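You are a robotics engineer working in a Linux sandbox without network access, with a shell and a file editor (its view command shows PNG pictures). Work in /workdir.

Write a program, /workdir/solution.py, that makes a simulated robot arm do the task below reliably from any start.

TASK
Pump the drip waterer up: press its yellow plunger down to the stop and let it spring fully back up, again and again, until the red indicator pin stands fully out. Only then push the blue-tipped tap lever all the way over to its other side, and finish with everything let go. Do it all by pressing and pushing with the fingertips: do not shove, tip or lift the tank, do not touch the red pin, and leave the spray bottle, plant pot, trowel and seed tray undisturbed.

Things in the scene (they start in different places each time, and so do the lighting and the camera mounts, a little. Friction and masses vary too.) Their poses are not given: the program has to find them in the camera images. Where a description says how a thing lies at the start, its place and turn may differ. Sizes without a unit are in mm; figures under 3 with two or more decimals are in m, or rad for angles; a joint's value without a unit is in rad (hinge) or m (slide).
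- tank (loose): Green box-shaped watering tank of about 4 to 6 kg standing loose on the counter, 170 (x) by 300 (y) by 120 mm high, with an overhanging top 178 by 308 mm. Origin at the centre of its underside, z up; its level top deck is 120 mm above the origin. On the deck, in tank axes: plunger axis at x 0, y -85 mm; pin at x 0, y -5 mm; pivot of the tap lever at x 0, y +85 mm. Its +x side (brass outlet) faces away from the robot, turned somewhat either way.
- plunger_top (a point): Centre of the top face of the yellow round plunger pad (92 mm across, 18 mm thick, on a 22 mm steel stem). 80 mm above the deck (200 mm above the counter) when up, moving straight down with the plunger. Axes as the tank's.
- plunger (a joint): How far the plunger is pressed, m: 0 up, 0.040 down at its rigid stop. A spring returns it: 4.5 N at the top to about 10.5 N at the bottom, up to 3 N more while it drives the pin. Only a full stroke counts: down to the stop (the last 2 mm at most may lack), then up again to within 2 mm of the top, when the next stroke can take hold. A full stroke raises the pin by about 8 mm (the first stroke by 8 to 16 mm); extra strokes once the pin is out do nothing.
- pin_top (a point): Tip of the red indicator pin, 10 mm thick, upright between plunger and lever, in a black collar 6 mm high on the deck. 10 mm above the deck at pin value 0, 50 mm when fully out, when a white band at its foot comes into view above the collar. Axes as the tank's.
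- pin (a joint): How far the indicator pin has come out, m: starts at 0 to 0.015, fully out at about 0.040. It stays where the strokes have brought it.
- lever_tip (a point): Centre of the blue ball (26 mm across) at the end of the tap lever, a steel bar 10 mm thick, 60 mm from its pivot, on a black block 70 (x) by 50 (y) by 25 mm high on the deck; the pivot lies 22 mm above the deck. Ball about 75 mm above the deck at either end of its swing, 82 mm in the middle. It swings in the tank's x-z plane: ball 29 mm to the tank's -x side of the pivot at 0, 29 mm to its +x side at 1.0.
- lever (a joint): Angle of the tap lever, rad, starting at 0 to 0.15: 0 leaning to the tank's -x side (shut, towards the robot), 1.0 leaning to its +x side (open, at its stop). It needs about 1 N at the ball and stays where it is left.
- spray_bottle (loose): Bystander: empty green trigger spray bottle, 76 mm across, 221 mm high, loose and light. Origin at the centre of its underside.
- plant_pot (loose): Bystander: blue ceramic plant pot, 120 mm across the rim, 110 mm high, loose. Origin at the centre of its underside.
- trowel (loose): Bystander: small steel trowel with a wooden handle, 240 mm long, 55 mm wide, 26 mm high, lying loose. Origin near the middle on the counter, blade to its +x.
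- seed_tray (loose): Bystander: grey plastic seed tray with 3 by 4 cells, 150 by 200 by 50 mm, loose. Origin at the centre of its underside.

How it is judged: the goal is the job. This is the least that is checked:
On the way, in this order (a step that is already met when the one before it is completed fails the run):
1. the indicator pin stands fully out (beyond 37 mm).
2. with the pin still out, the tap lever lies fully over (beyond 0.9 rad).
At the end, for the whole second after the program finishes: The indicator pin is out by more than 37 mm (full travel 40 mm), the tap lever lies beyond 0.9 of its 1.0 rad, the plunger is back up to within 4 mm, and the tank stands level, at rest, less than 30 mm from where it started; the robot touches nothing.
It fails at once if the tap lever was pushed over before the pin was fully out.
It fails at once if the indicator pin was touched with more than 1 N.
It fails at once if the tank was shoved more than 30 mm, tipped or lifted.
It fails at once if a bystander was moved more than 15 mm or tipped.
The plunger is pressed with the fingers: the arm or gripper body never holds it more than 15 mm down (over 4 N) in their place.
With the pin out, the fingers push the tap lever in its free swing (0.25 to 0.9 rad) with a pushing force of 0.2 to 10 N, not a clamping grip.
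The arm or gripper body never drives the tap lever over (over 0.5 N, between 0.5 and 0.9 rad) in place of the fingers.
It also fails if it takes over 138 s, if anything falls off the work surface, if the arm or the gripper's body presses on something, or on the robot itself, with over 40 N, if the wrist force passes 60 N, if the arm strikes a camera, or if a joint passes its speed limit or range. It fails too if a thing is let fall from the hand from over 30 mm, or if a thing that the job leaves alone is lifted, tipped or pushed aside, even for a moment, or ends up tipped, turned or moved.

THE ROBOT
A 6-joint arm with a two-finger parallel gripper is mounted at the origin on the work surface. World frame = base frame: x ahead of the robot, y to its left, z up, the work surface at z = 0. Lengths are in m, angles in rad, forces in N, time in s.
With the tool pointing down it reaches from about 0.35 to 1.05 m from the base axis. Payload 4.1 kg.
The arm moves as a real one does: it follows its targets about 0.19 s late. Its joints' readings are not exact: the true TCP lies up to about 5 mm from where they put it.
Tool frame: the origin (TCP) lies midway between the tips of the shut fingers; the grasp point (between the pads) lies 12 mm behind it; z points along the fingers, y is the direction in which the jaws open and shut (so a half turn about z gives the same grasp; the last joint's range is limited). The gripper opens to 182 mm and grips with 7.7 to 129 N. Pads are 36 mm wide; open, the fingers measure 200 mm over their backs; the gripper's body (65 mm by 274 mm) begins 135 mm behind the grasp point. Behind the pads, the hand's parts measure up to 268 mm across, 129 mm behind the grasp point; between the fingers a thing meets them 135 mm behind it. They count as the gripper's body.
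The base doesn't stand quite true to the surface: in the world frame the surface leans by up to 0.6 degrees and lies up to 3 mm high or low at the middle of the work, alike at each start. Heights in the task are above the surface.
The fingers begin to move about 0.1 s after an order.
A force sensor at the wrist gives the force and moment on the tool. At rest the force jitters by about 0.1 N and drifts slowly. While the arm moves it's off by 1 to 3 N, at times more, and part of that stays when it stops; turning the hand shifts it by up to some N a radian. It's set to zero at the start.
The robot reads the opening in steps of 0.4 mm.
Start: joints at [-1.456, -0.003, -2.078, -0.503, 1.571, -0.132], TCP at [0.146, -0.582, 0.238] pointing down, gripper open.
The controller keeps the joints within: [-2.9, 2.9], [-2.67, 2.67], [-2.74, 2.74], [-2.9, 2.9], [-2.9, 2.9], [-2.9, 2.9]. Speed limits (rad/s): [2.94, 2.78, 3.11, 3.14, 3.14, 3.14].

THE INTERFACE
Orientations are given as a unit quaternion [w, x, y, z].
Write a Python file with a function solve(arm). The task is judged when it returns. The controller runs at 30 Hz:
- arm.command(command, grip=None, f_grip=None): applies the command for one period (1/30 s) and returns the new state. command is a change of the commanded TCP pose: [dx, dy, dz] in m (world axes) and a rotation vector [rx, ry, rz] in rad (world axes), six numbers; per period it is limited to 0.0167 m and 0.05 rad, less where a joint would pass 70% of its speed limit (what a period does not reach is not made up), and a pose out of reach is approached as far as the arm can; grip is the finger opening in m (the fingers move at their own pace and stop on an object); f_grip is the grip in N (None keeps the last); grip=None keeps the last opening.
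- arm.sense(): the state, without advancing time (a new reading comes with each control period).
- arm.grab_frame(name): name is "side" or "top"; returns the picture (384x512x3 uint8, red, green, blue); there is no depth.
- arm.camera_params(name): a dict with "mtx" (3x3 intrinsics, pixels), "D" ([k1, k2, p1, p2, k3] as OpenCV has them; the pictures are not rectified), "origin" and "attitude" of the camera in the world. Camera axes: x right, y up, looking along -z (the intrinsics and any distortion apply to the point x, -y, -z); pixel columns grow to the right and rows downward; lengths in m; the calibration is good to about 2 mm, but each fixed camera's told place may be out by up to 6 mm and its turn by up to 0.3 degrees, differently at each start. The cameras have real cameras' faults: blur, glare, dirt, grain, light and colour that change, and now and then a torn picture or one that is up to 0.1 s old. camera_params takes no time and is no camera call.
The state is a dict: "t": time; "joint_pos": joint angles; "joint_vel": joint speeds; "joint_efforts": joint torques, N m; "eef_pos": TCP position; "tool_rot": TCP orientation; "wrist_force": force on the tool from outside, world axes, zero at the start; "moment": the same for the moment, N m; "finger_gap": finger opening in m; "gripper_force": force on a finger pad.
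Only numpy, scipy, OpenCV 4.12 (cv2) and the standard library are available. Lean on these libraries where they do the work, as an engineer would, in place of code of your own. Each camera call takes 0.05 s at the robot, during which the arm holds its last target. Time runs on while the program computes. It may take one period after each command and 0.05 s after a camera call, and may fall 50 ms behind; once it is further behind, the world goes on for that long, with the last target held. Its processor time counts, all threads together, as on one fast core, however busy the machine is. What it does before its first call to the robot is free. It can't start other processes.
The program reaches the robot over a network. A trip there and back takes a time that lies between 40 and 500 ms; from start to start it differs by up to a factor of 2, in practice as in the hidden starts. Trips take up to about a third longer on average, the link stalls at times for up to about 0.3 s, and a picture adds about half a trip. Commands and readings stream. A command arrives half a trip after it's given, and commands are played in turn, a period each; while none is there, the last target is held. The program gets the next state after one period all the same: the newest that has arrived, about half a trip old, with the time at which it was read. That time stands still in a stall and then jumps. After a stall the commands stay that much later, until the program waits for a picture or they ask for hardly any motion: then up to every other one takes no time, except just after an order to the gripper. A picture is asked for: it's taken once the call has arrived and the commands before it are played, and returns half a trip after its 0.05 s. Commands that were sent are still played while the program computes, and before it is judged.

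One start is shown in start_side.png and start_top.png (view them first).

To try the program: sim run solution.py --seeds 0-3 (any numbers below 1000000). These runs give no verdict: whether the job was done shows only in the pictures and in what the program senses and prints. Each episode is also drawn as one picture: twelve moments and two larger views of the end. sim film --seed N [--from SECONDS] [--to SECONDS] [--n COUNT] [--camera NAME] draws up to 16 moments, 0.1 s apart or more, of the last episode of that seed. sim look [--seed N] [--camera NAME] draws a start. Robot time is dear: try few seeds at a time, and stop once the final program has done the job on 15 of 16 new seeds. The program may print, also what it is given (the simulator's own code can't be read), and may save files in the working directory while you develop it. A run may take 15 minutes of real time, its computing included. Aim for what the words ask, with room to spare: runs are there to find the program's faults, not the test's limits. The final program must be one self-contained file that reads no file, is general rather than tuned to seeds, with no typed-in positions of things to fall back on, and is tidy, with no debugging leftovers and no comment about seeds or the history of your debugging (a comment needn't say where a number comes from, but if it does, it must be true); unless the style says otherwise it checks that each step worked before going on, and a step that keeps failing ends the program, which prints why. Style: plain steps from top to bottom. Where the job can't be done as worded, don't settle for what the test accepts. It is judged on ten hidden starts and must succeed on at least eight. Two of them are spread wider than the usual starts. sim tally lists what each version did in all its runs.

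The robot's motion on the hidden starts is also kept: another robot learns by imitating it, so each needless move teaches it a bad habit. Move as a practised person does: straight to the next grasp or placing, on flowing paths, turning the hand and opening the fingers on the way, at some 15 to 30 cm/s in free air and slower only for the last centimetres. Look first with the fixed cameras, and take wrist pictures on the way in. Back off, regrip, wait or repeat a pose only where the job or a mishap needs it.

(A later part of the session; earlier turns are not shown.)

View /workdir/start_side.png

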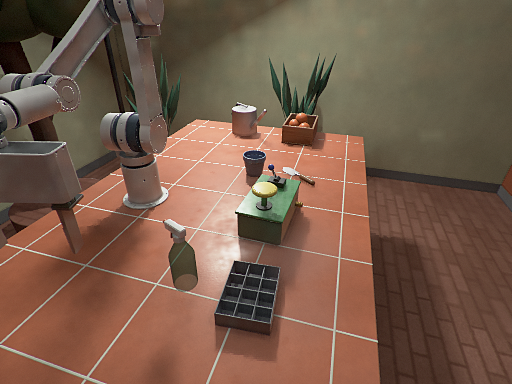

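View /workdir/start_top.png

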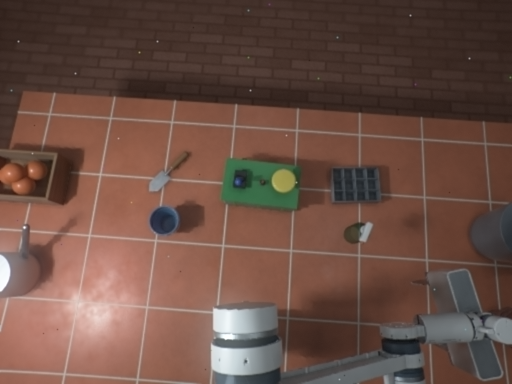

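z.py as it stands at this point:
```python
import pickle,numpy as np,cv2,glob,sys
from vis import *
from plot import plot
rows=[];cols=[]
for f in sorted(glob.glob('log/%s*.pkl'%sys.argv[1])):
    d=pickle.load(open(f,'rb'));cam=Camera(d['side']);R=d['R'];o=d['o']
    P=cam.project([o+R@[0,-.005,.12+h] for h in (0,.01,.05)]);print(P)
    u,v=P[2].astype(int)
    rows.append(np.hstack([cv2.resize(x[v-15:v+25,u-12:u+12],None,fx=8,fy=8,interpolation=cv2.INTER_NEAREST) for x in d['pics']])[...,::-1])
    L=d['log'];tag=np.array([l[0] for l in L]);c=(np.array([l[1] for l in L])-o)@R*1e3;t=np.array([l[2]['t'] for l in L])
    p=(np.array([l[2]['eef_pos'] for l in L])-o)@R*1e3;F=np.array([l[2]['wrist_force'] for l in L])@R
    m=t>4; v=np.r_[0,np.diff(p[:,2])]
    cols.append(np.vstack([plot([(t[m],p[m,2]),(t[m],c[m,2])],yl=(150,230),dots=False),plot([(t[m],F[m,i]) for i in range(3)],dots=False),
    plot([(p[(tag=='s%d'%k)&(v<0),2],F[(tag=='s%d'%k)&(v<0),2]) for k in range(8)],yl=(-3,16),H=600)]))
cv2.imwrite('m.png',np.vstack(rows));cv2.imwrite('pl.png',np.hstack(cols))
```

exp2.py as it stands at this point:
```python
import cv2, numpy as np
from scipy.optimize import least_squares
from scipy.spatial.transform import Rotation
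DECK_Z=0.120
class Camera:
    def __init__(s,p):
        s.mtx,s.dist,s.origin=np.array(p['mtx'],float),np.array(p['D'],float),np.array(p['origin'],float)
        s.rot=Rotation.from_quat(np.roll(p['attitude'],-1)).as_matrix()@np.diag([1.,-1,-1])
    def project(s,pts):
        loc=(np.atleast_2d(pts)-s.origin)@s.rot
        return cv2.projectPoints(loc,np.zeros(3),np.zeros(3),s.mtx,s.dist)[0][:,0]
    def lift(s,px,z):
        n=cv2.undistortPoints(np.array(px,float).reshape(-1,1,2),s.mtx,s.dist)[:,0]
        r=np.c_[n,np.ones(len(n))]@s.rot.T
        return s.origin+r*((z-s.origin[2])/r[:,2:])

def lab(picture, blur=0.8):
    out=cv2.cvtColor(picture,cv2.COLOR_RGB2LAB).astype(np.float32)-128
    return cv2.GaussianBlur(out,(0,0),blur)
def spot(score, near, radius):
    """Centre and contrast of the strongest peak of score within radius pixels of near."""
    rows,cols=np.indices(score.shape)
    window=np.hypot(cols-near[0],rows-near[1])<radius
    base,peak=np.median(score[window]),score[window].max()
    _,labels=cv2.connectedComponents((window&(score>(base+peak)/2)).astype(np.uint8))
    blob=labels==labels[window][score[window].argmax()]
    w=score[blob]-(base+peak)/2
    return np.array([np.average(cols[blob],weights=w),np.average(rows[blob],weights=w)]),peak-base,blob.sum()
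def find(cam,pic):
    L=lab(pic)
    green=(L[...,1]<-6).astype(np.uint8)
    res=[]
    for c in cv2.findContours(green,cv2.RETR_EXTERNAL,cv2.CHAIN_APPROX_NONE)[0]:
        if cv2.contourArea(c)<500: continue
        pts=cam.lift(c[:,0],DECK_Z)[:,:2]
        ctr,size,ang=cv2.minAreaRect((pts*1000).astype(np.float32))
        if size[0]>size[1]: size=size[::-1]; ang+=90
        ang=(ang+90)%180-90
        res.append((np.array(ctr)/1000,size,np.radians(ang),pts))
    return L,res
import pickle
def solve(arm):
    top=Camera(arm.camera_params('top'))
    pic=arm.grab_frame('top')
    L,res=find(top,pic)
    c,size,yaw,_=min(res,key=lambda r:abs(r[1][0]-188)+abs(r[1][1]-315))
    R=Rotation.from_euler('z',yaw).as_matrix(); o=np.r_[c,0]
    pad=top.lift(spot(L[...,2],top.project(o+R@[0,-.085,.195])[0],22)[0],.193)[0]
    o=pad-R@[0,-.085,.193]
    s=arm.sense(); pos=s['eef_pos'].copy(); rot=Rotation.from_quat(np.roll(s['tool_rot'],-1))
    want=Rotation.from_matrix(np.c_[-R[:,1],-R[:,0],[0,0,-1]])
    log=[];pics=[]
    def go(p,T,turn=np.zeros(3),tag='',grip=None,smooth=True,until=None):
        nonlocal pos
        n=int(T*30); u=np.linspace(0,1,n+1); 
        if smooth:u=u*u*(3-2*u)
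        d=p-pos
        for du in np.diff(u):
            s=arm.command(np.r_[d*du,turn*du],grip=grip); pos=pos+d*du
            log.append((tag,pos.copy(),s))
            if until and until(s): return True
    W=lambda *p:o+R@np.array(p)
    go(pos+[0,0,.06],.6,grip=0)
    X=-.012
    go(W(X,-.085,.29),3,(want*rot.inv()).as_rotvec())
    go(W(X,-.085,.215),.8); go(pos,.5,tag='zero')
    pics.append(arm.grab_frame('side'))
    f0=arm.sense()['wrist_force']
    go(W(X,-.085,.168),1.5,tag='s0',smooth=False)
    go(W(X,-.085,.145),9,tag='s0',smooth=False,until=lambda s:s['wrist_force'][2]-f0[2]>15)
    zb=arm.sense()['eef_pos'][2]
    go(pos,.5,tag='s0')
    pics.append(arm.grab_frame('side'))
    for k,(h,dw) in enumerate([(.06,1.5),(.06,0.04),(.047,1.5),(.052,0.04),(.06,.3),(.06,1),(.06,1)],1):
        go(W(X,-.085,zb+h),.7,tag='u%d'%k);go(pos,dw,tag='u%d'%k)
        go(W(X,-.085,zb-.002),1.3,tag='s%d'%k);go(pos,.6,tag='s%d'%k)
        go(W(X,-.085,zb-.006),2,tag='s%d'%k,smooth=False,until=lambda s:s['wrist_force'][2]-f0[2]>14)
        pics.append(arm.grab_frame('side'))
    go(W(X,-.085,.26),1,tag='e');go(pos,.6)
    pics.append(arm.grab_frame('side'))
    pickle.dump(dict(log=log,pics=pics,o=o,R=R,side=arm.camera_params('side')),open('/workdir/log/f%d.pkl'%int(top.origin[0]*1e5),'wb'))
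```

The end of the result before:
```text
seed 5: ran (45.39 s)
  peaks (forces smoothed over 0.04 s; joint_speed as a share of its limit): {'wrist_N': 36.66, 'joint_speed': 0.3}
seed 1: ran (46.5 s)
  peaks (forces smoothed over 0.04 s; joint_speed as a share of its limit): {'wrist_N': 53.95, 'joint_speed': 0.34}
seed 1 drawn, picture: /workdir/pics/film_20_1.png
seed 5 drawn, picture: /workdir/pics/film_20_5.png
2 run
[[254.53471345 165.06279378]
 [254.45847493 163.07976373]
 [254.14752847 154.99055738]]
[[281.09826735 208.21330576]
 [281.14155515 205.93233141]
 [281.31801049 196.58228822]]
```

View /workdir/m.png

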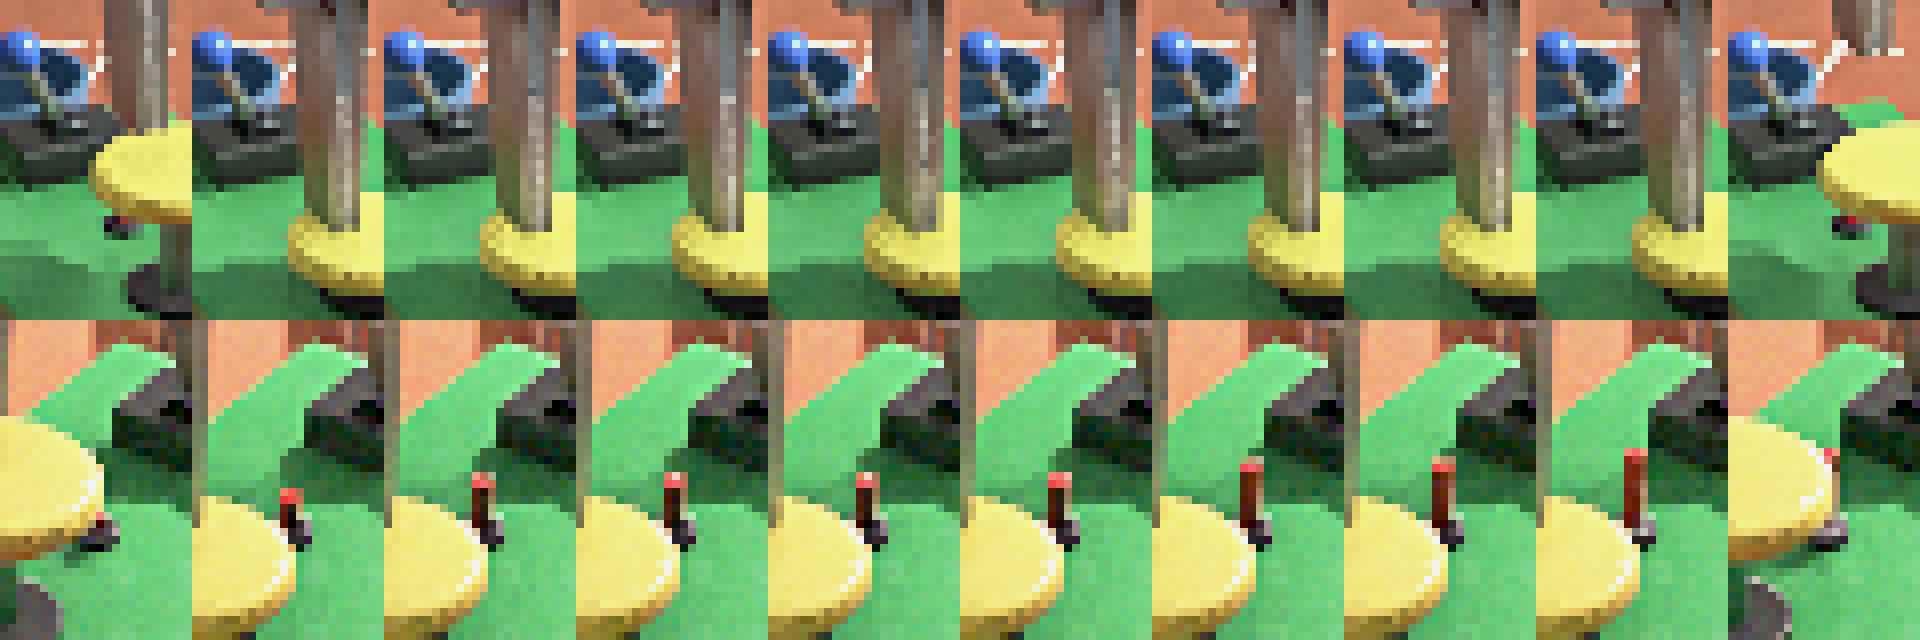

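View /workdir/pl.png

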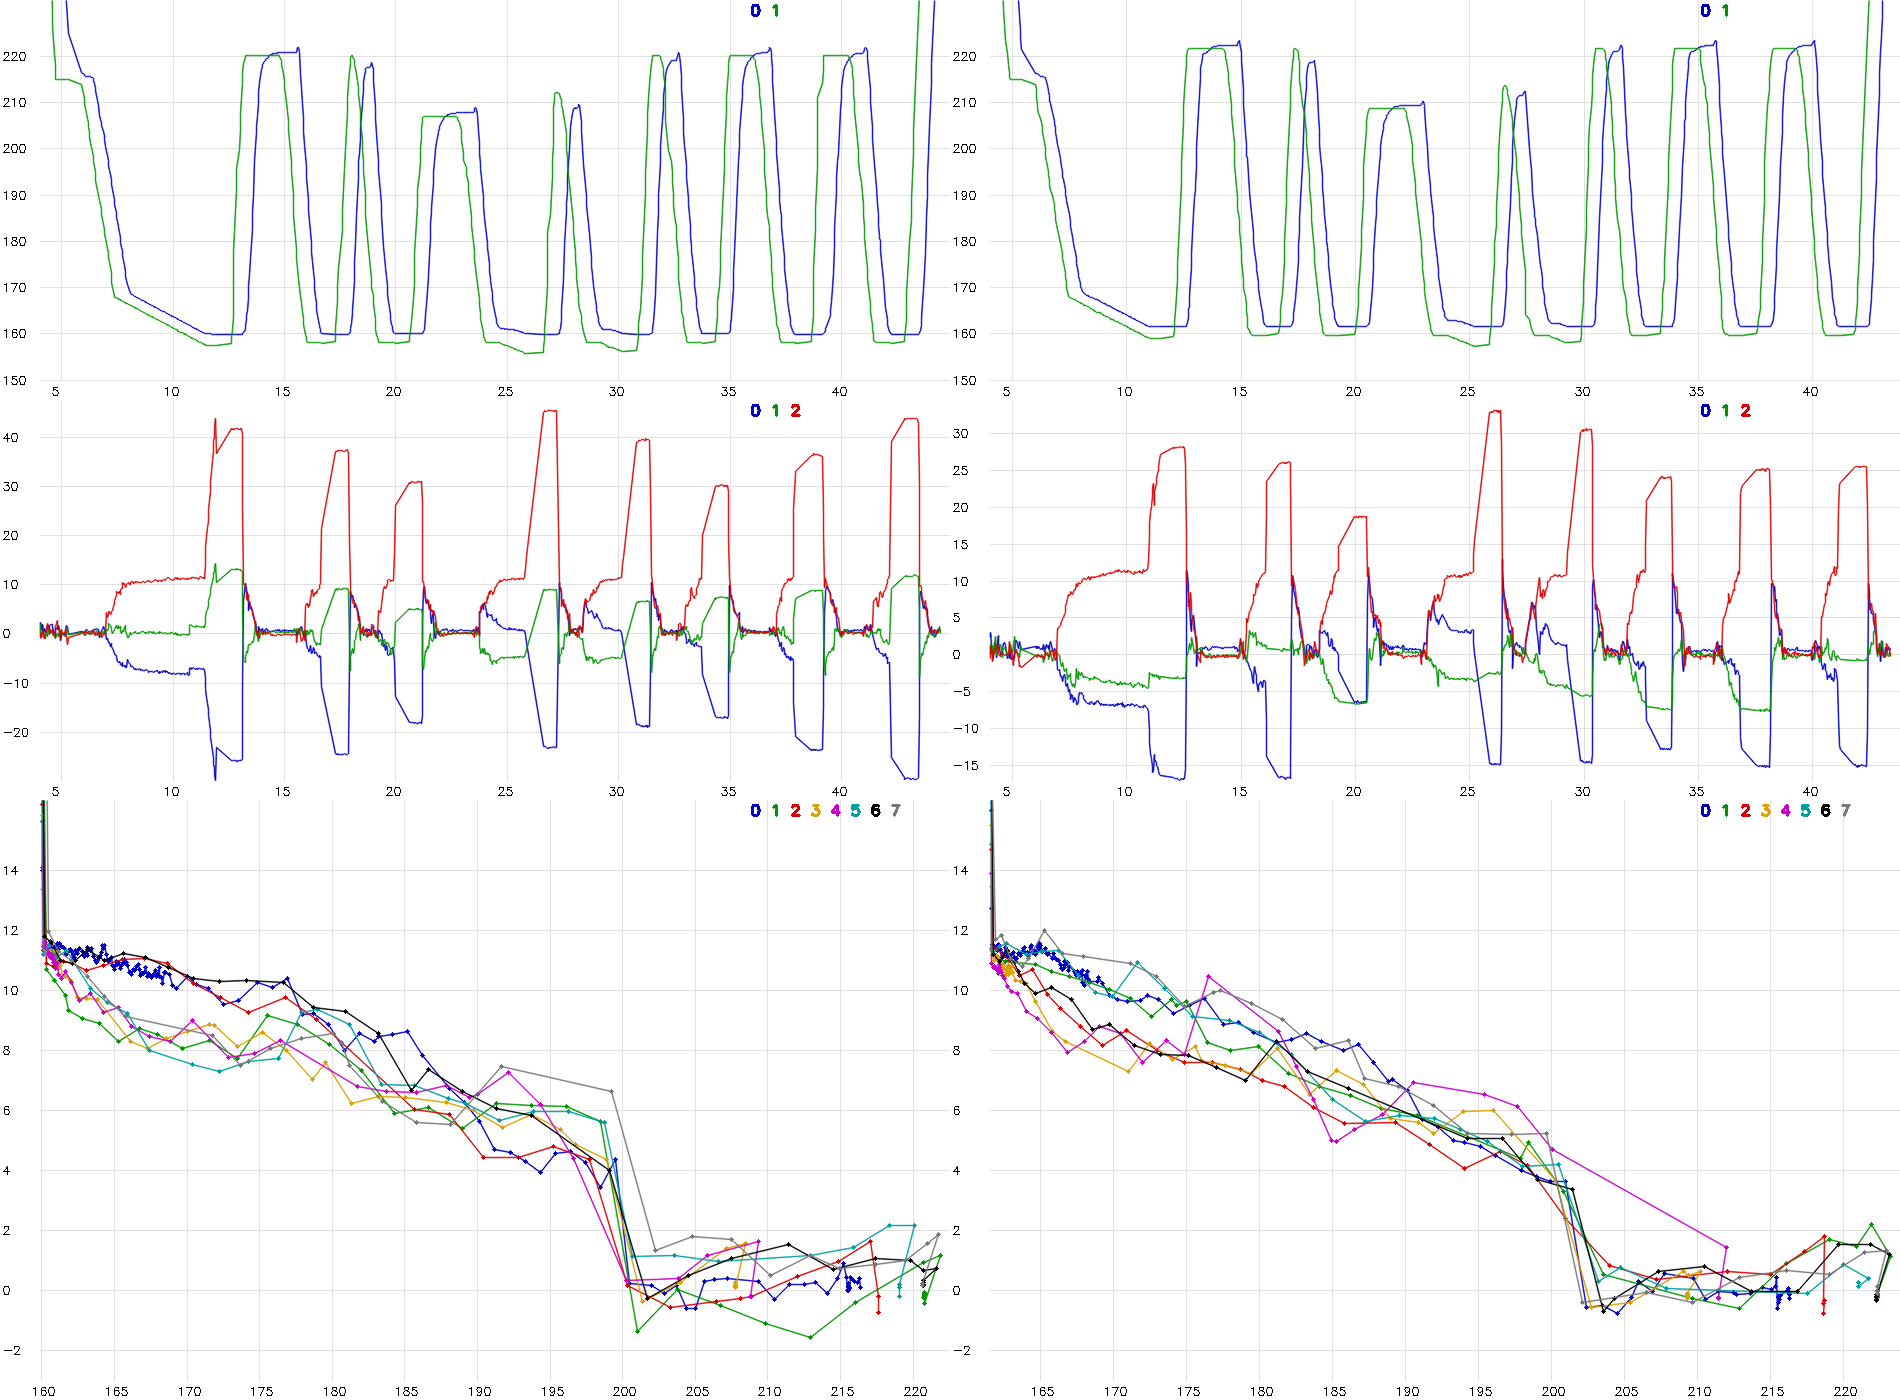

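```bash
cd /workdir; python3 - <<'E'
s=open('exp2.py').read()
a=s.index("    for k,(h,dw)"); b=s.index("    go(W(X,-.085,.26),1,tag='e')")
s=s[:a]+'''    for k in range(1,8):
        go(W(X,-.085,zb+.054),.7,tag='u%d'%k)
        go(W(X,-.085,zb+.005),.049/.03,tag='s%d'%k,smooth=False)
        go(W(X,-.085,zb-.0005),.4,tag='s%d'%k,smooth=False);go(pos,.8,tag='s%d'%k)
        pics.append(arm.grab_frame('side'))
'''+s[b:].replace('log/f','log/g')
s=s.replace("X=-.012","X=-.012 if yaw<.2 else .015")
open('exp2.py','w').write(s)
E
sim run exp2.py --seeds 5,1; python3 z.py g
```

View /workdir/m.png

View /workdir/pl.png

```text
seed 5: ran (44.08 s)
  peaks (forces smoothed over 0.04 s; joint_speed as a share of its limit): {'wrist_N': 33.33, 'joint_speed': 0.3}
seed 1: ran (45.27 s)
  peaks (forces smoothed over 0.04 s; joint_speed as a share of its limit): {'wrist_N': 57.92, 'joint_speed': 0.35}
seed 1 drawn, picture: /workdir/pics/film_22_1.png
seed 5 drawn, picture: /workdir/pics/film_22_5.png
2 run
[[254.53471345 165.06279378]
 [254.45847493 163.07976373]
 [254.14752847 154.99055738]]
[[281.09826735 208.21330576]
 [281.14155515 205.93233141]
 [281.31801049 196.58228822]]
```

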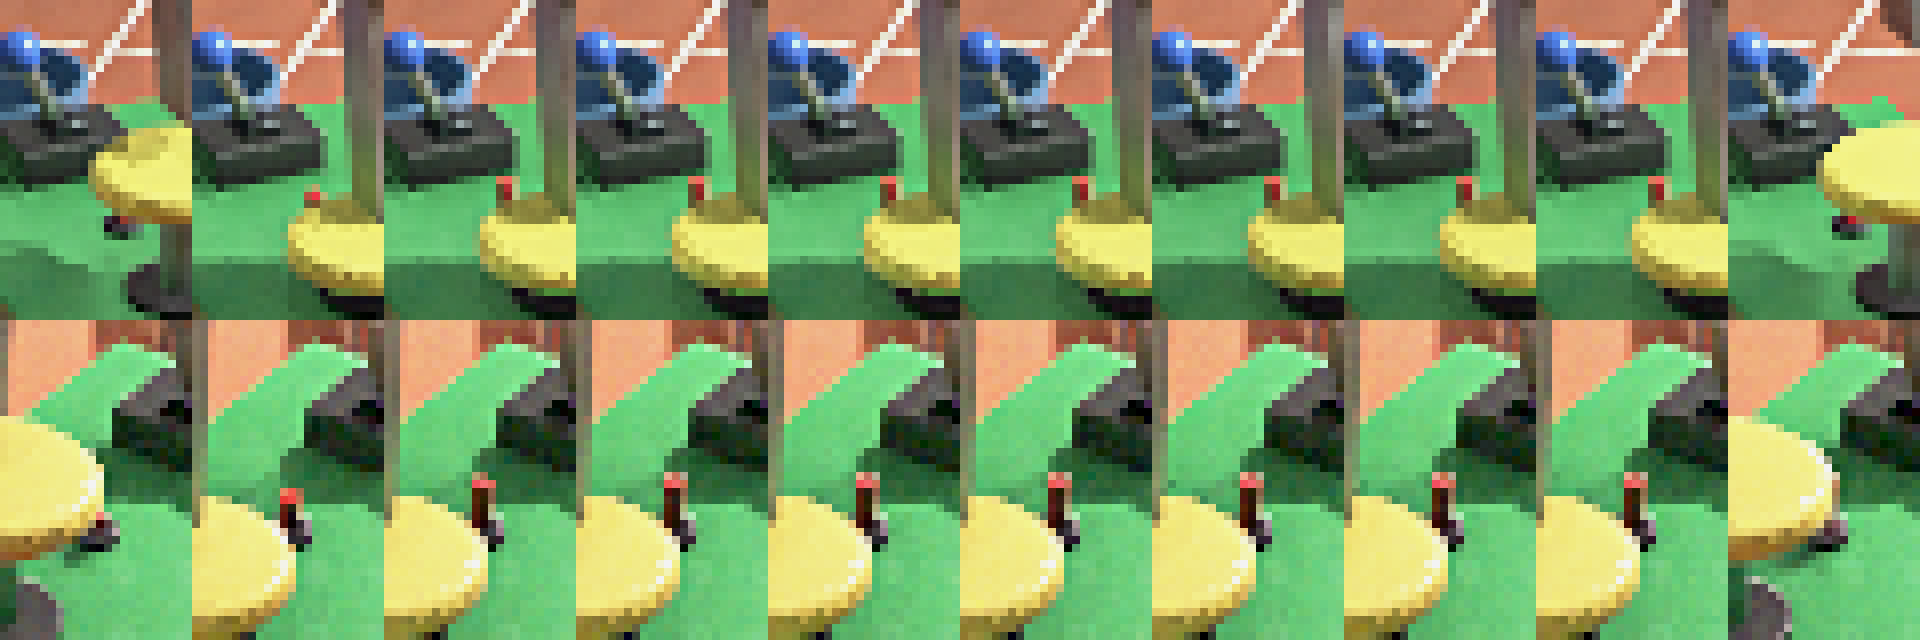

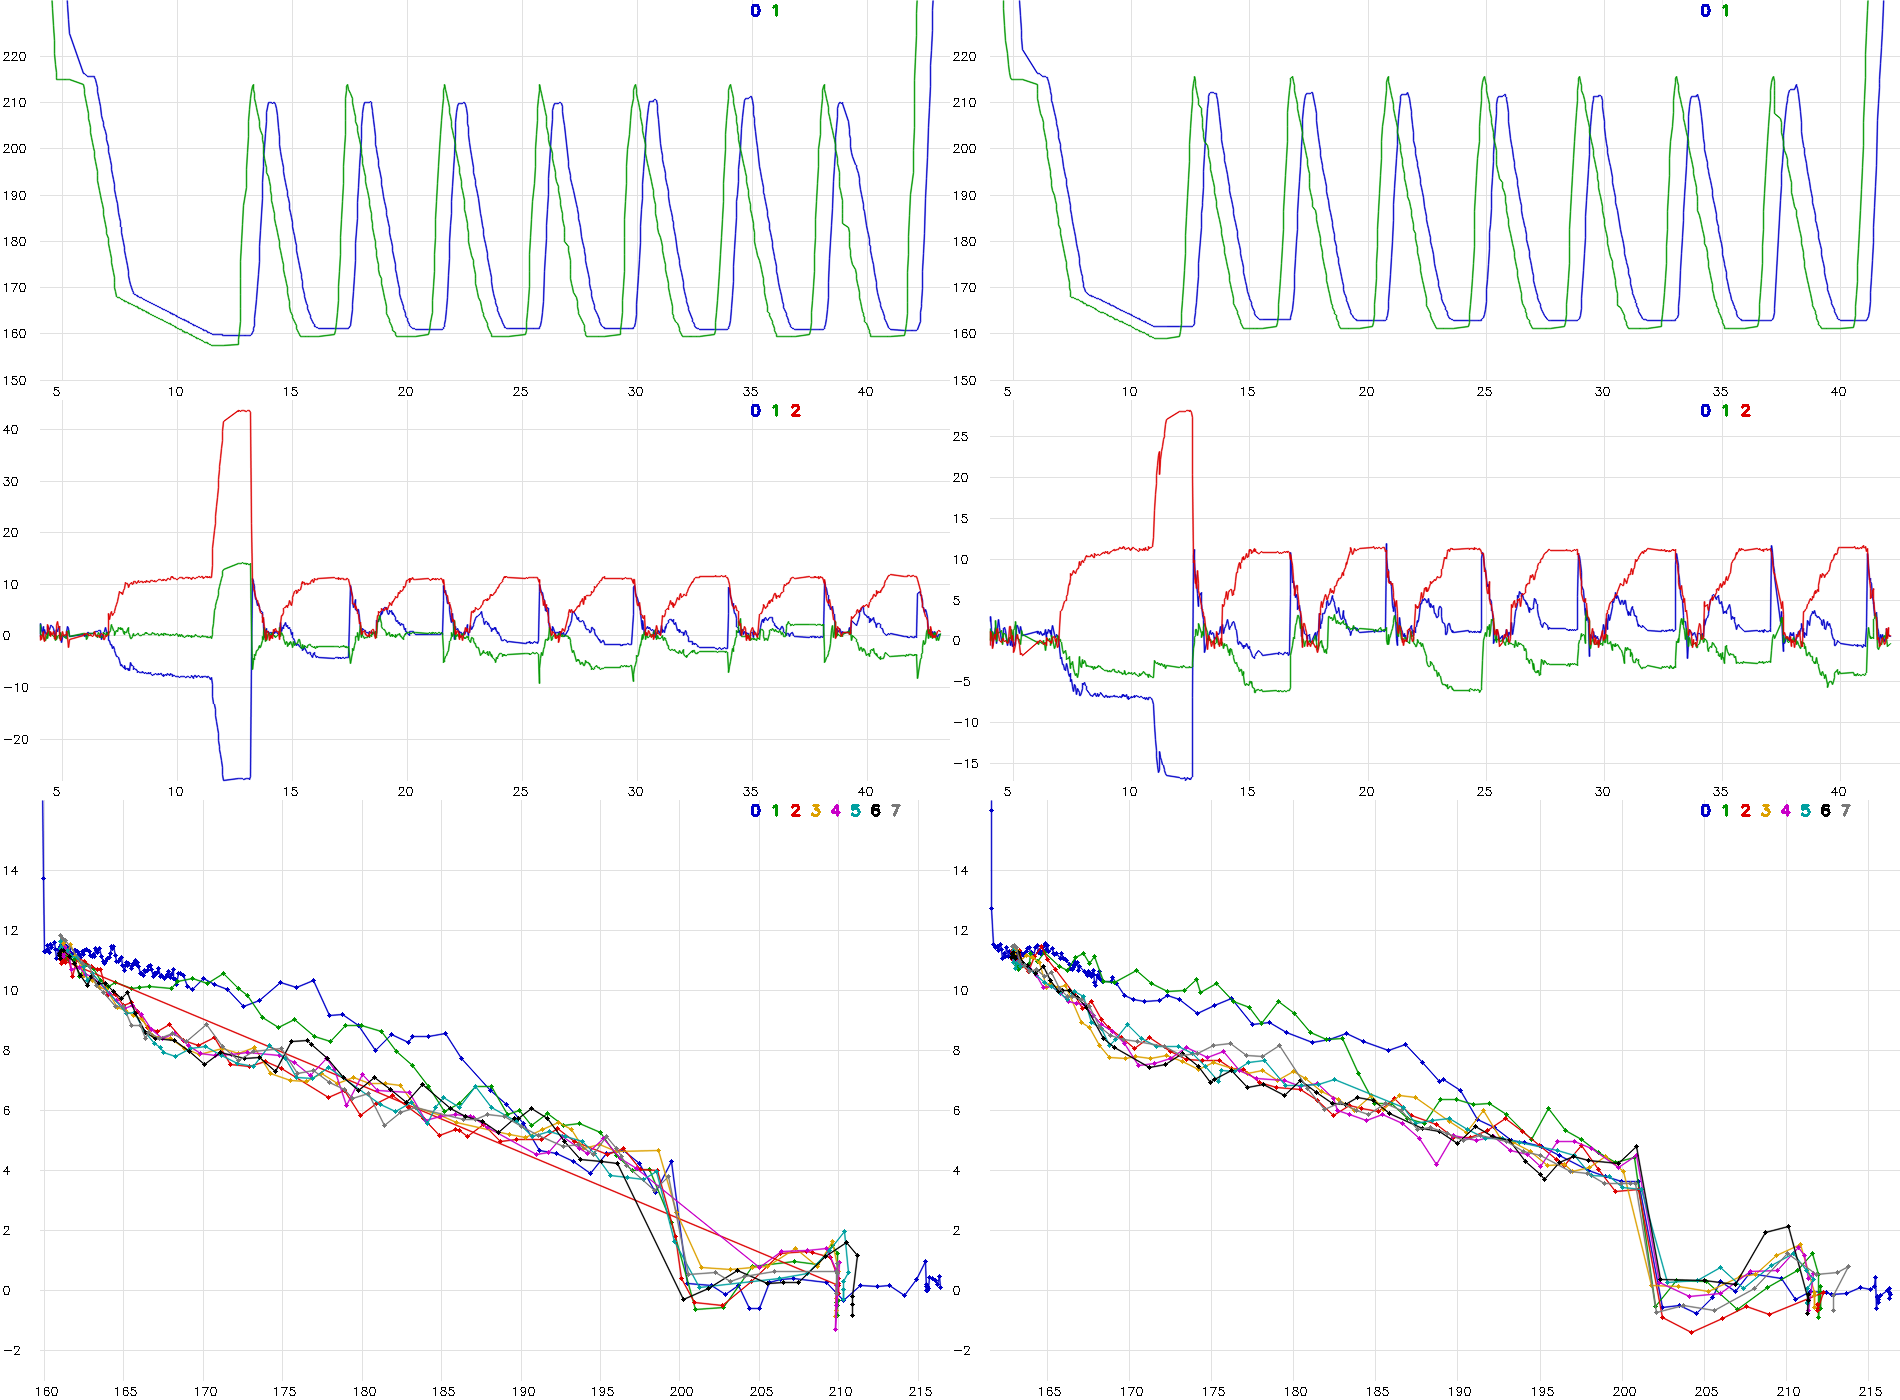

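```bash
cd /workdir; python3 - <<'E'
s=open('exp2.py').read()
a=s.index("    go(W(X,-.085,.168)"); b=s.index("    go(W(X,-.085,.26),1,tag='e')")
s=s[:a]+'''    go(W(X,-.085,.170),1.5,tag='s0',smooth=False)
    Z=np.array([(l[2]['eef_pos'][2],l[2]['wrist_force'][2]-f0[2]) for l in log if l[0]=='s0'])
    i=np.argmax(Z[:,1]>2.5); zt=(Z[i,0]+Z[i-1,0])/2; zb=zt-.04; end=zb-.0003
    print('top',zt,Z[i-1:i+1])
    for k in range(8):
        if k:
            go(W(X,-.085,zb+.056),.7,tag='u%d'%k)
        go(W(X,-.085,end+.004),(pos[2]-end-.004)/.03+.034,tag='s%d'%k,smooth=False)
        for j in range(8):
            go(W(X,-.085,end),.34 if j==0 else .1,tag='s%d'%k,smooth=False);go(pos,1.,tag='s%d'%k)
            st=arm.sense();F=st['wrist_force']-f0
            print(k,j,'cmd %.2f meas %.2f'%((end-zb)*1e3,(st['eef_pos'][2]-zb)*1e3),F.round(1))
            if F[2]>14:break
            end-=.0006
        pics.append(arm.grab_frame('side'))
'''+s[b:].replace('log/g','log/h')
open('exp3.py','w').write(s)
E
sim run exp3.py --seeds 5,1; python3 z.py h
```

View /workdir/m.png

View /workdir/pl.png

```text
seed 5: ran (48.54 s)
  peaks (forces smoothed over 0.04 s; joint_speed as a share of its limit): {'wrist_N': 35.71, 'joint_speed': 0.3}
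  printed:
    top 0.20224831887184425 [[ 0.20298341 -0.40901164]
     [ 0.20151323  2.53127544]]
    0 0 cmd -0.30 meas 0.62 [-9.2 -0.5 11.5]
    0 1 cmd -0.90 meas 0.21 [-10.2   1.3  11.6]
    0 2 cmd -1.50 meas -0.39 [-7.5  0.7 11.8]
    0 3 cmd -2.10 meas -0.65 [-15.    3.2  19.4]
    1 0 cmd -2.10 meas -0.60 [-7.8 -3.6 11.2]
    1 1 cmd -2.70 meas -0.69 [-17.3   0.1  22.1]
    2 0 cmd -2.70 meas -0.73 [-16.1   8.6  27.9]
    3 0 cmd -2.70 meas -0.71 [-17.5  -0.5  24.9]
    4 0 cmd -2.70 meas -0.70 [-17.9  -0.1  24.9]
    5 0 cmd -2.70 meas -0.68 [-16.4  -0.5  22.1]
    6 0 cmd -2.70 meas -0.69 [-17.1   1.6  24.1]
    7 0 cmd -2.70 meas -0.73 [-18.9   2.1  27.9]
seed 1: ran (46.41 s)
  peaks (forces smoothed over 0.04 s; joint_speed as a share of its limit): {'wrist_N': 26.94, 'joint_speed': 0.35}
  printed:
    top 0.19964463805299398 [[0.20011064 0.03821524]
     [0.19917864 3.36083695]]
    0 0 cmd -0.30 meas 0.53 [-7.2 -5.3 11.3]
    0 1 cmd -0.90 meas 0.25 [-14.7  -6.4  17.9]
    1 0 cmd -0.90 meas 0.59 [-3.5 -4.5 10.6]
    1 1 cmd -1.50 meas 0.26 [-10.5  -6.   16.2]
    2 0 cmd -1.50 meas 0.22 [-10.3  -5.1  21.7]
    3 0 cmd -1.50 meas 0.25 [-9.4 -5.8 18.8]
    4 0 cmd -1.50 meas 0.25 [-9.5 -6.1 19.2]
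    5 0 cmd -1.50 meas 0.22 [-13.   -6.4  22.3]
    6 0 cmd -1.50 meas 0.22 [-9.6 -5.9 21.6]
    7 0 cmd -1.50 meas 0.22 [-10.5 -10.6  21.8]
seed 1 drawn, picture: /workdir/pics/film_24_1.png
seed 5 drawn, picture: /workdir/pics/film_24_5.png
2 run
[[254.53471345 165.06279378]
 [254.45847493 163.07976373]
 [254.14752847 154.99055738]]
[[281.09826735 208.21330576]
 [281.14155515 205.93233141]
 [281.31801049 196.58228822]]
```

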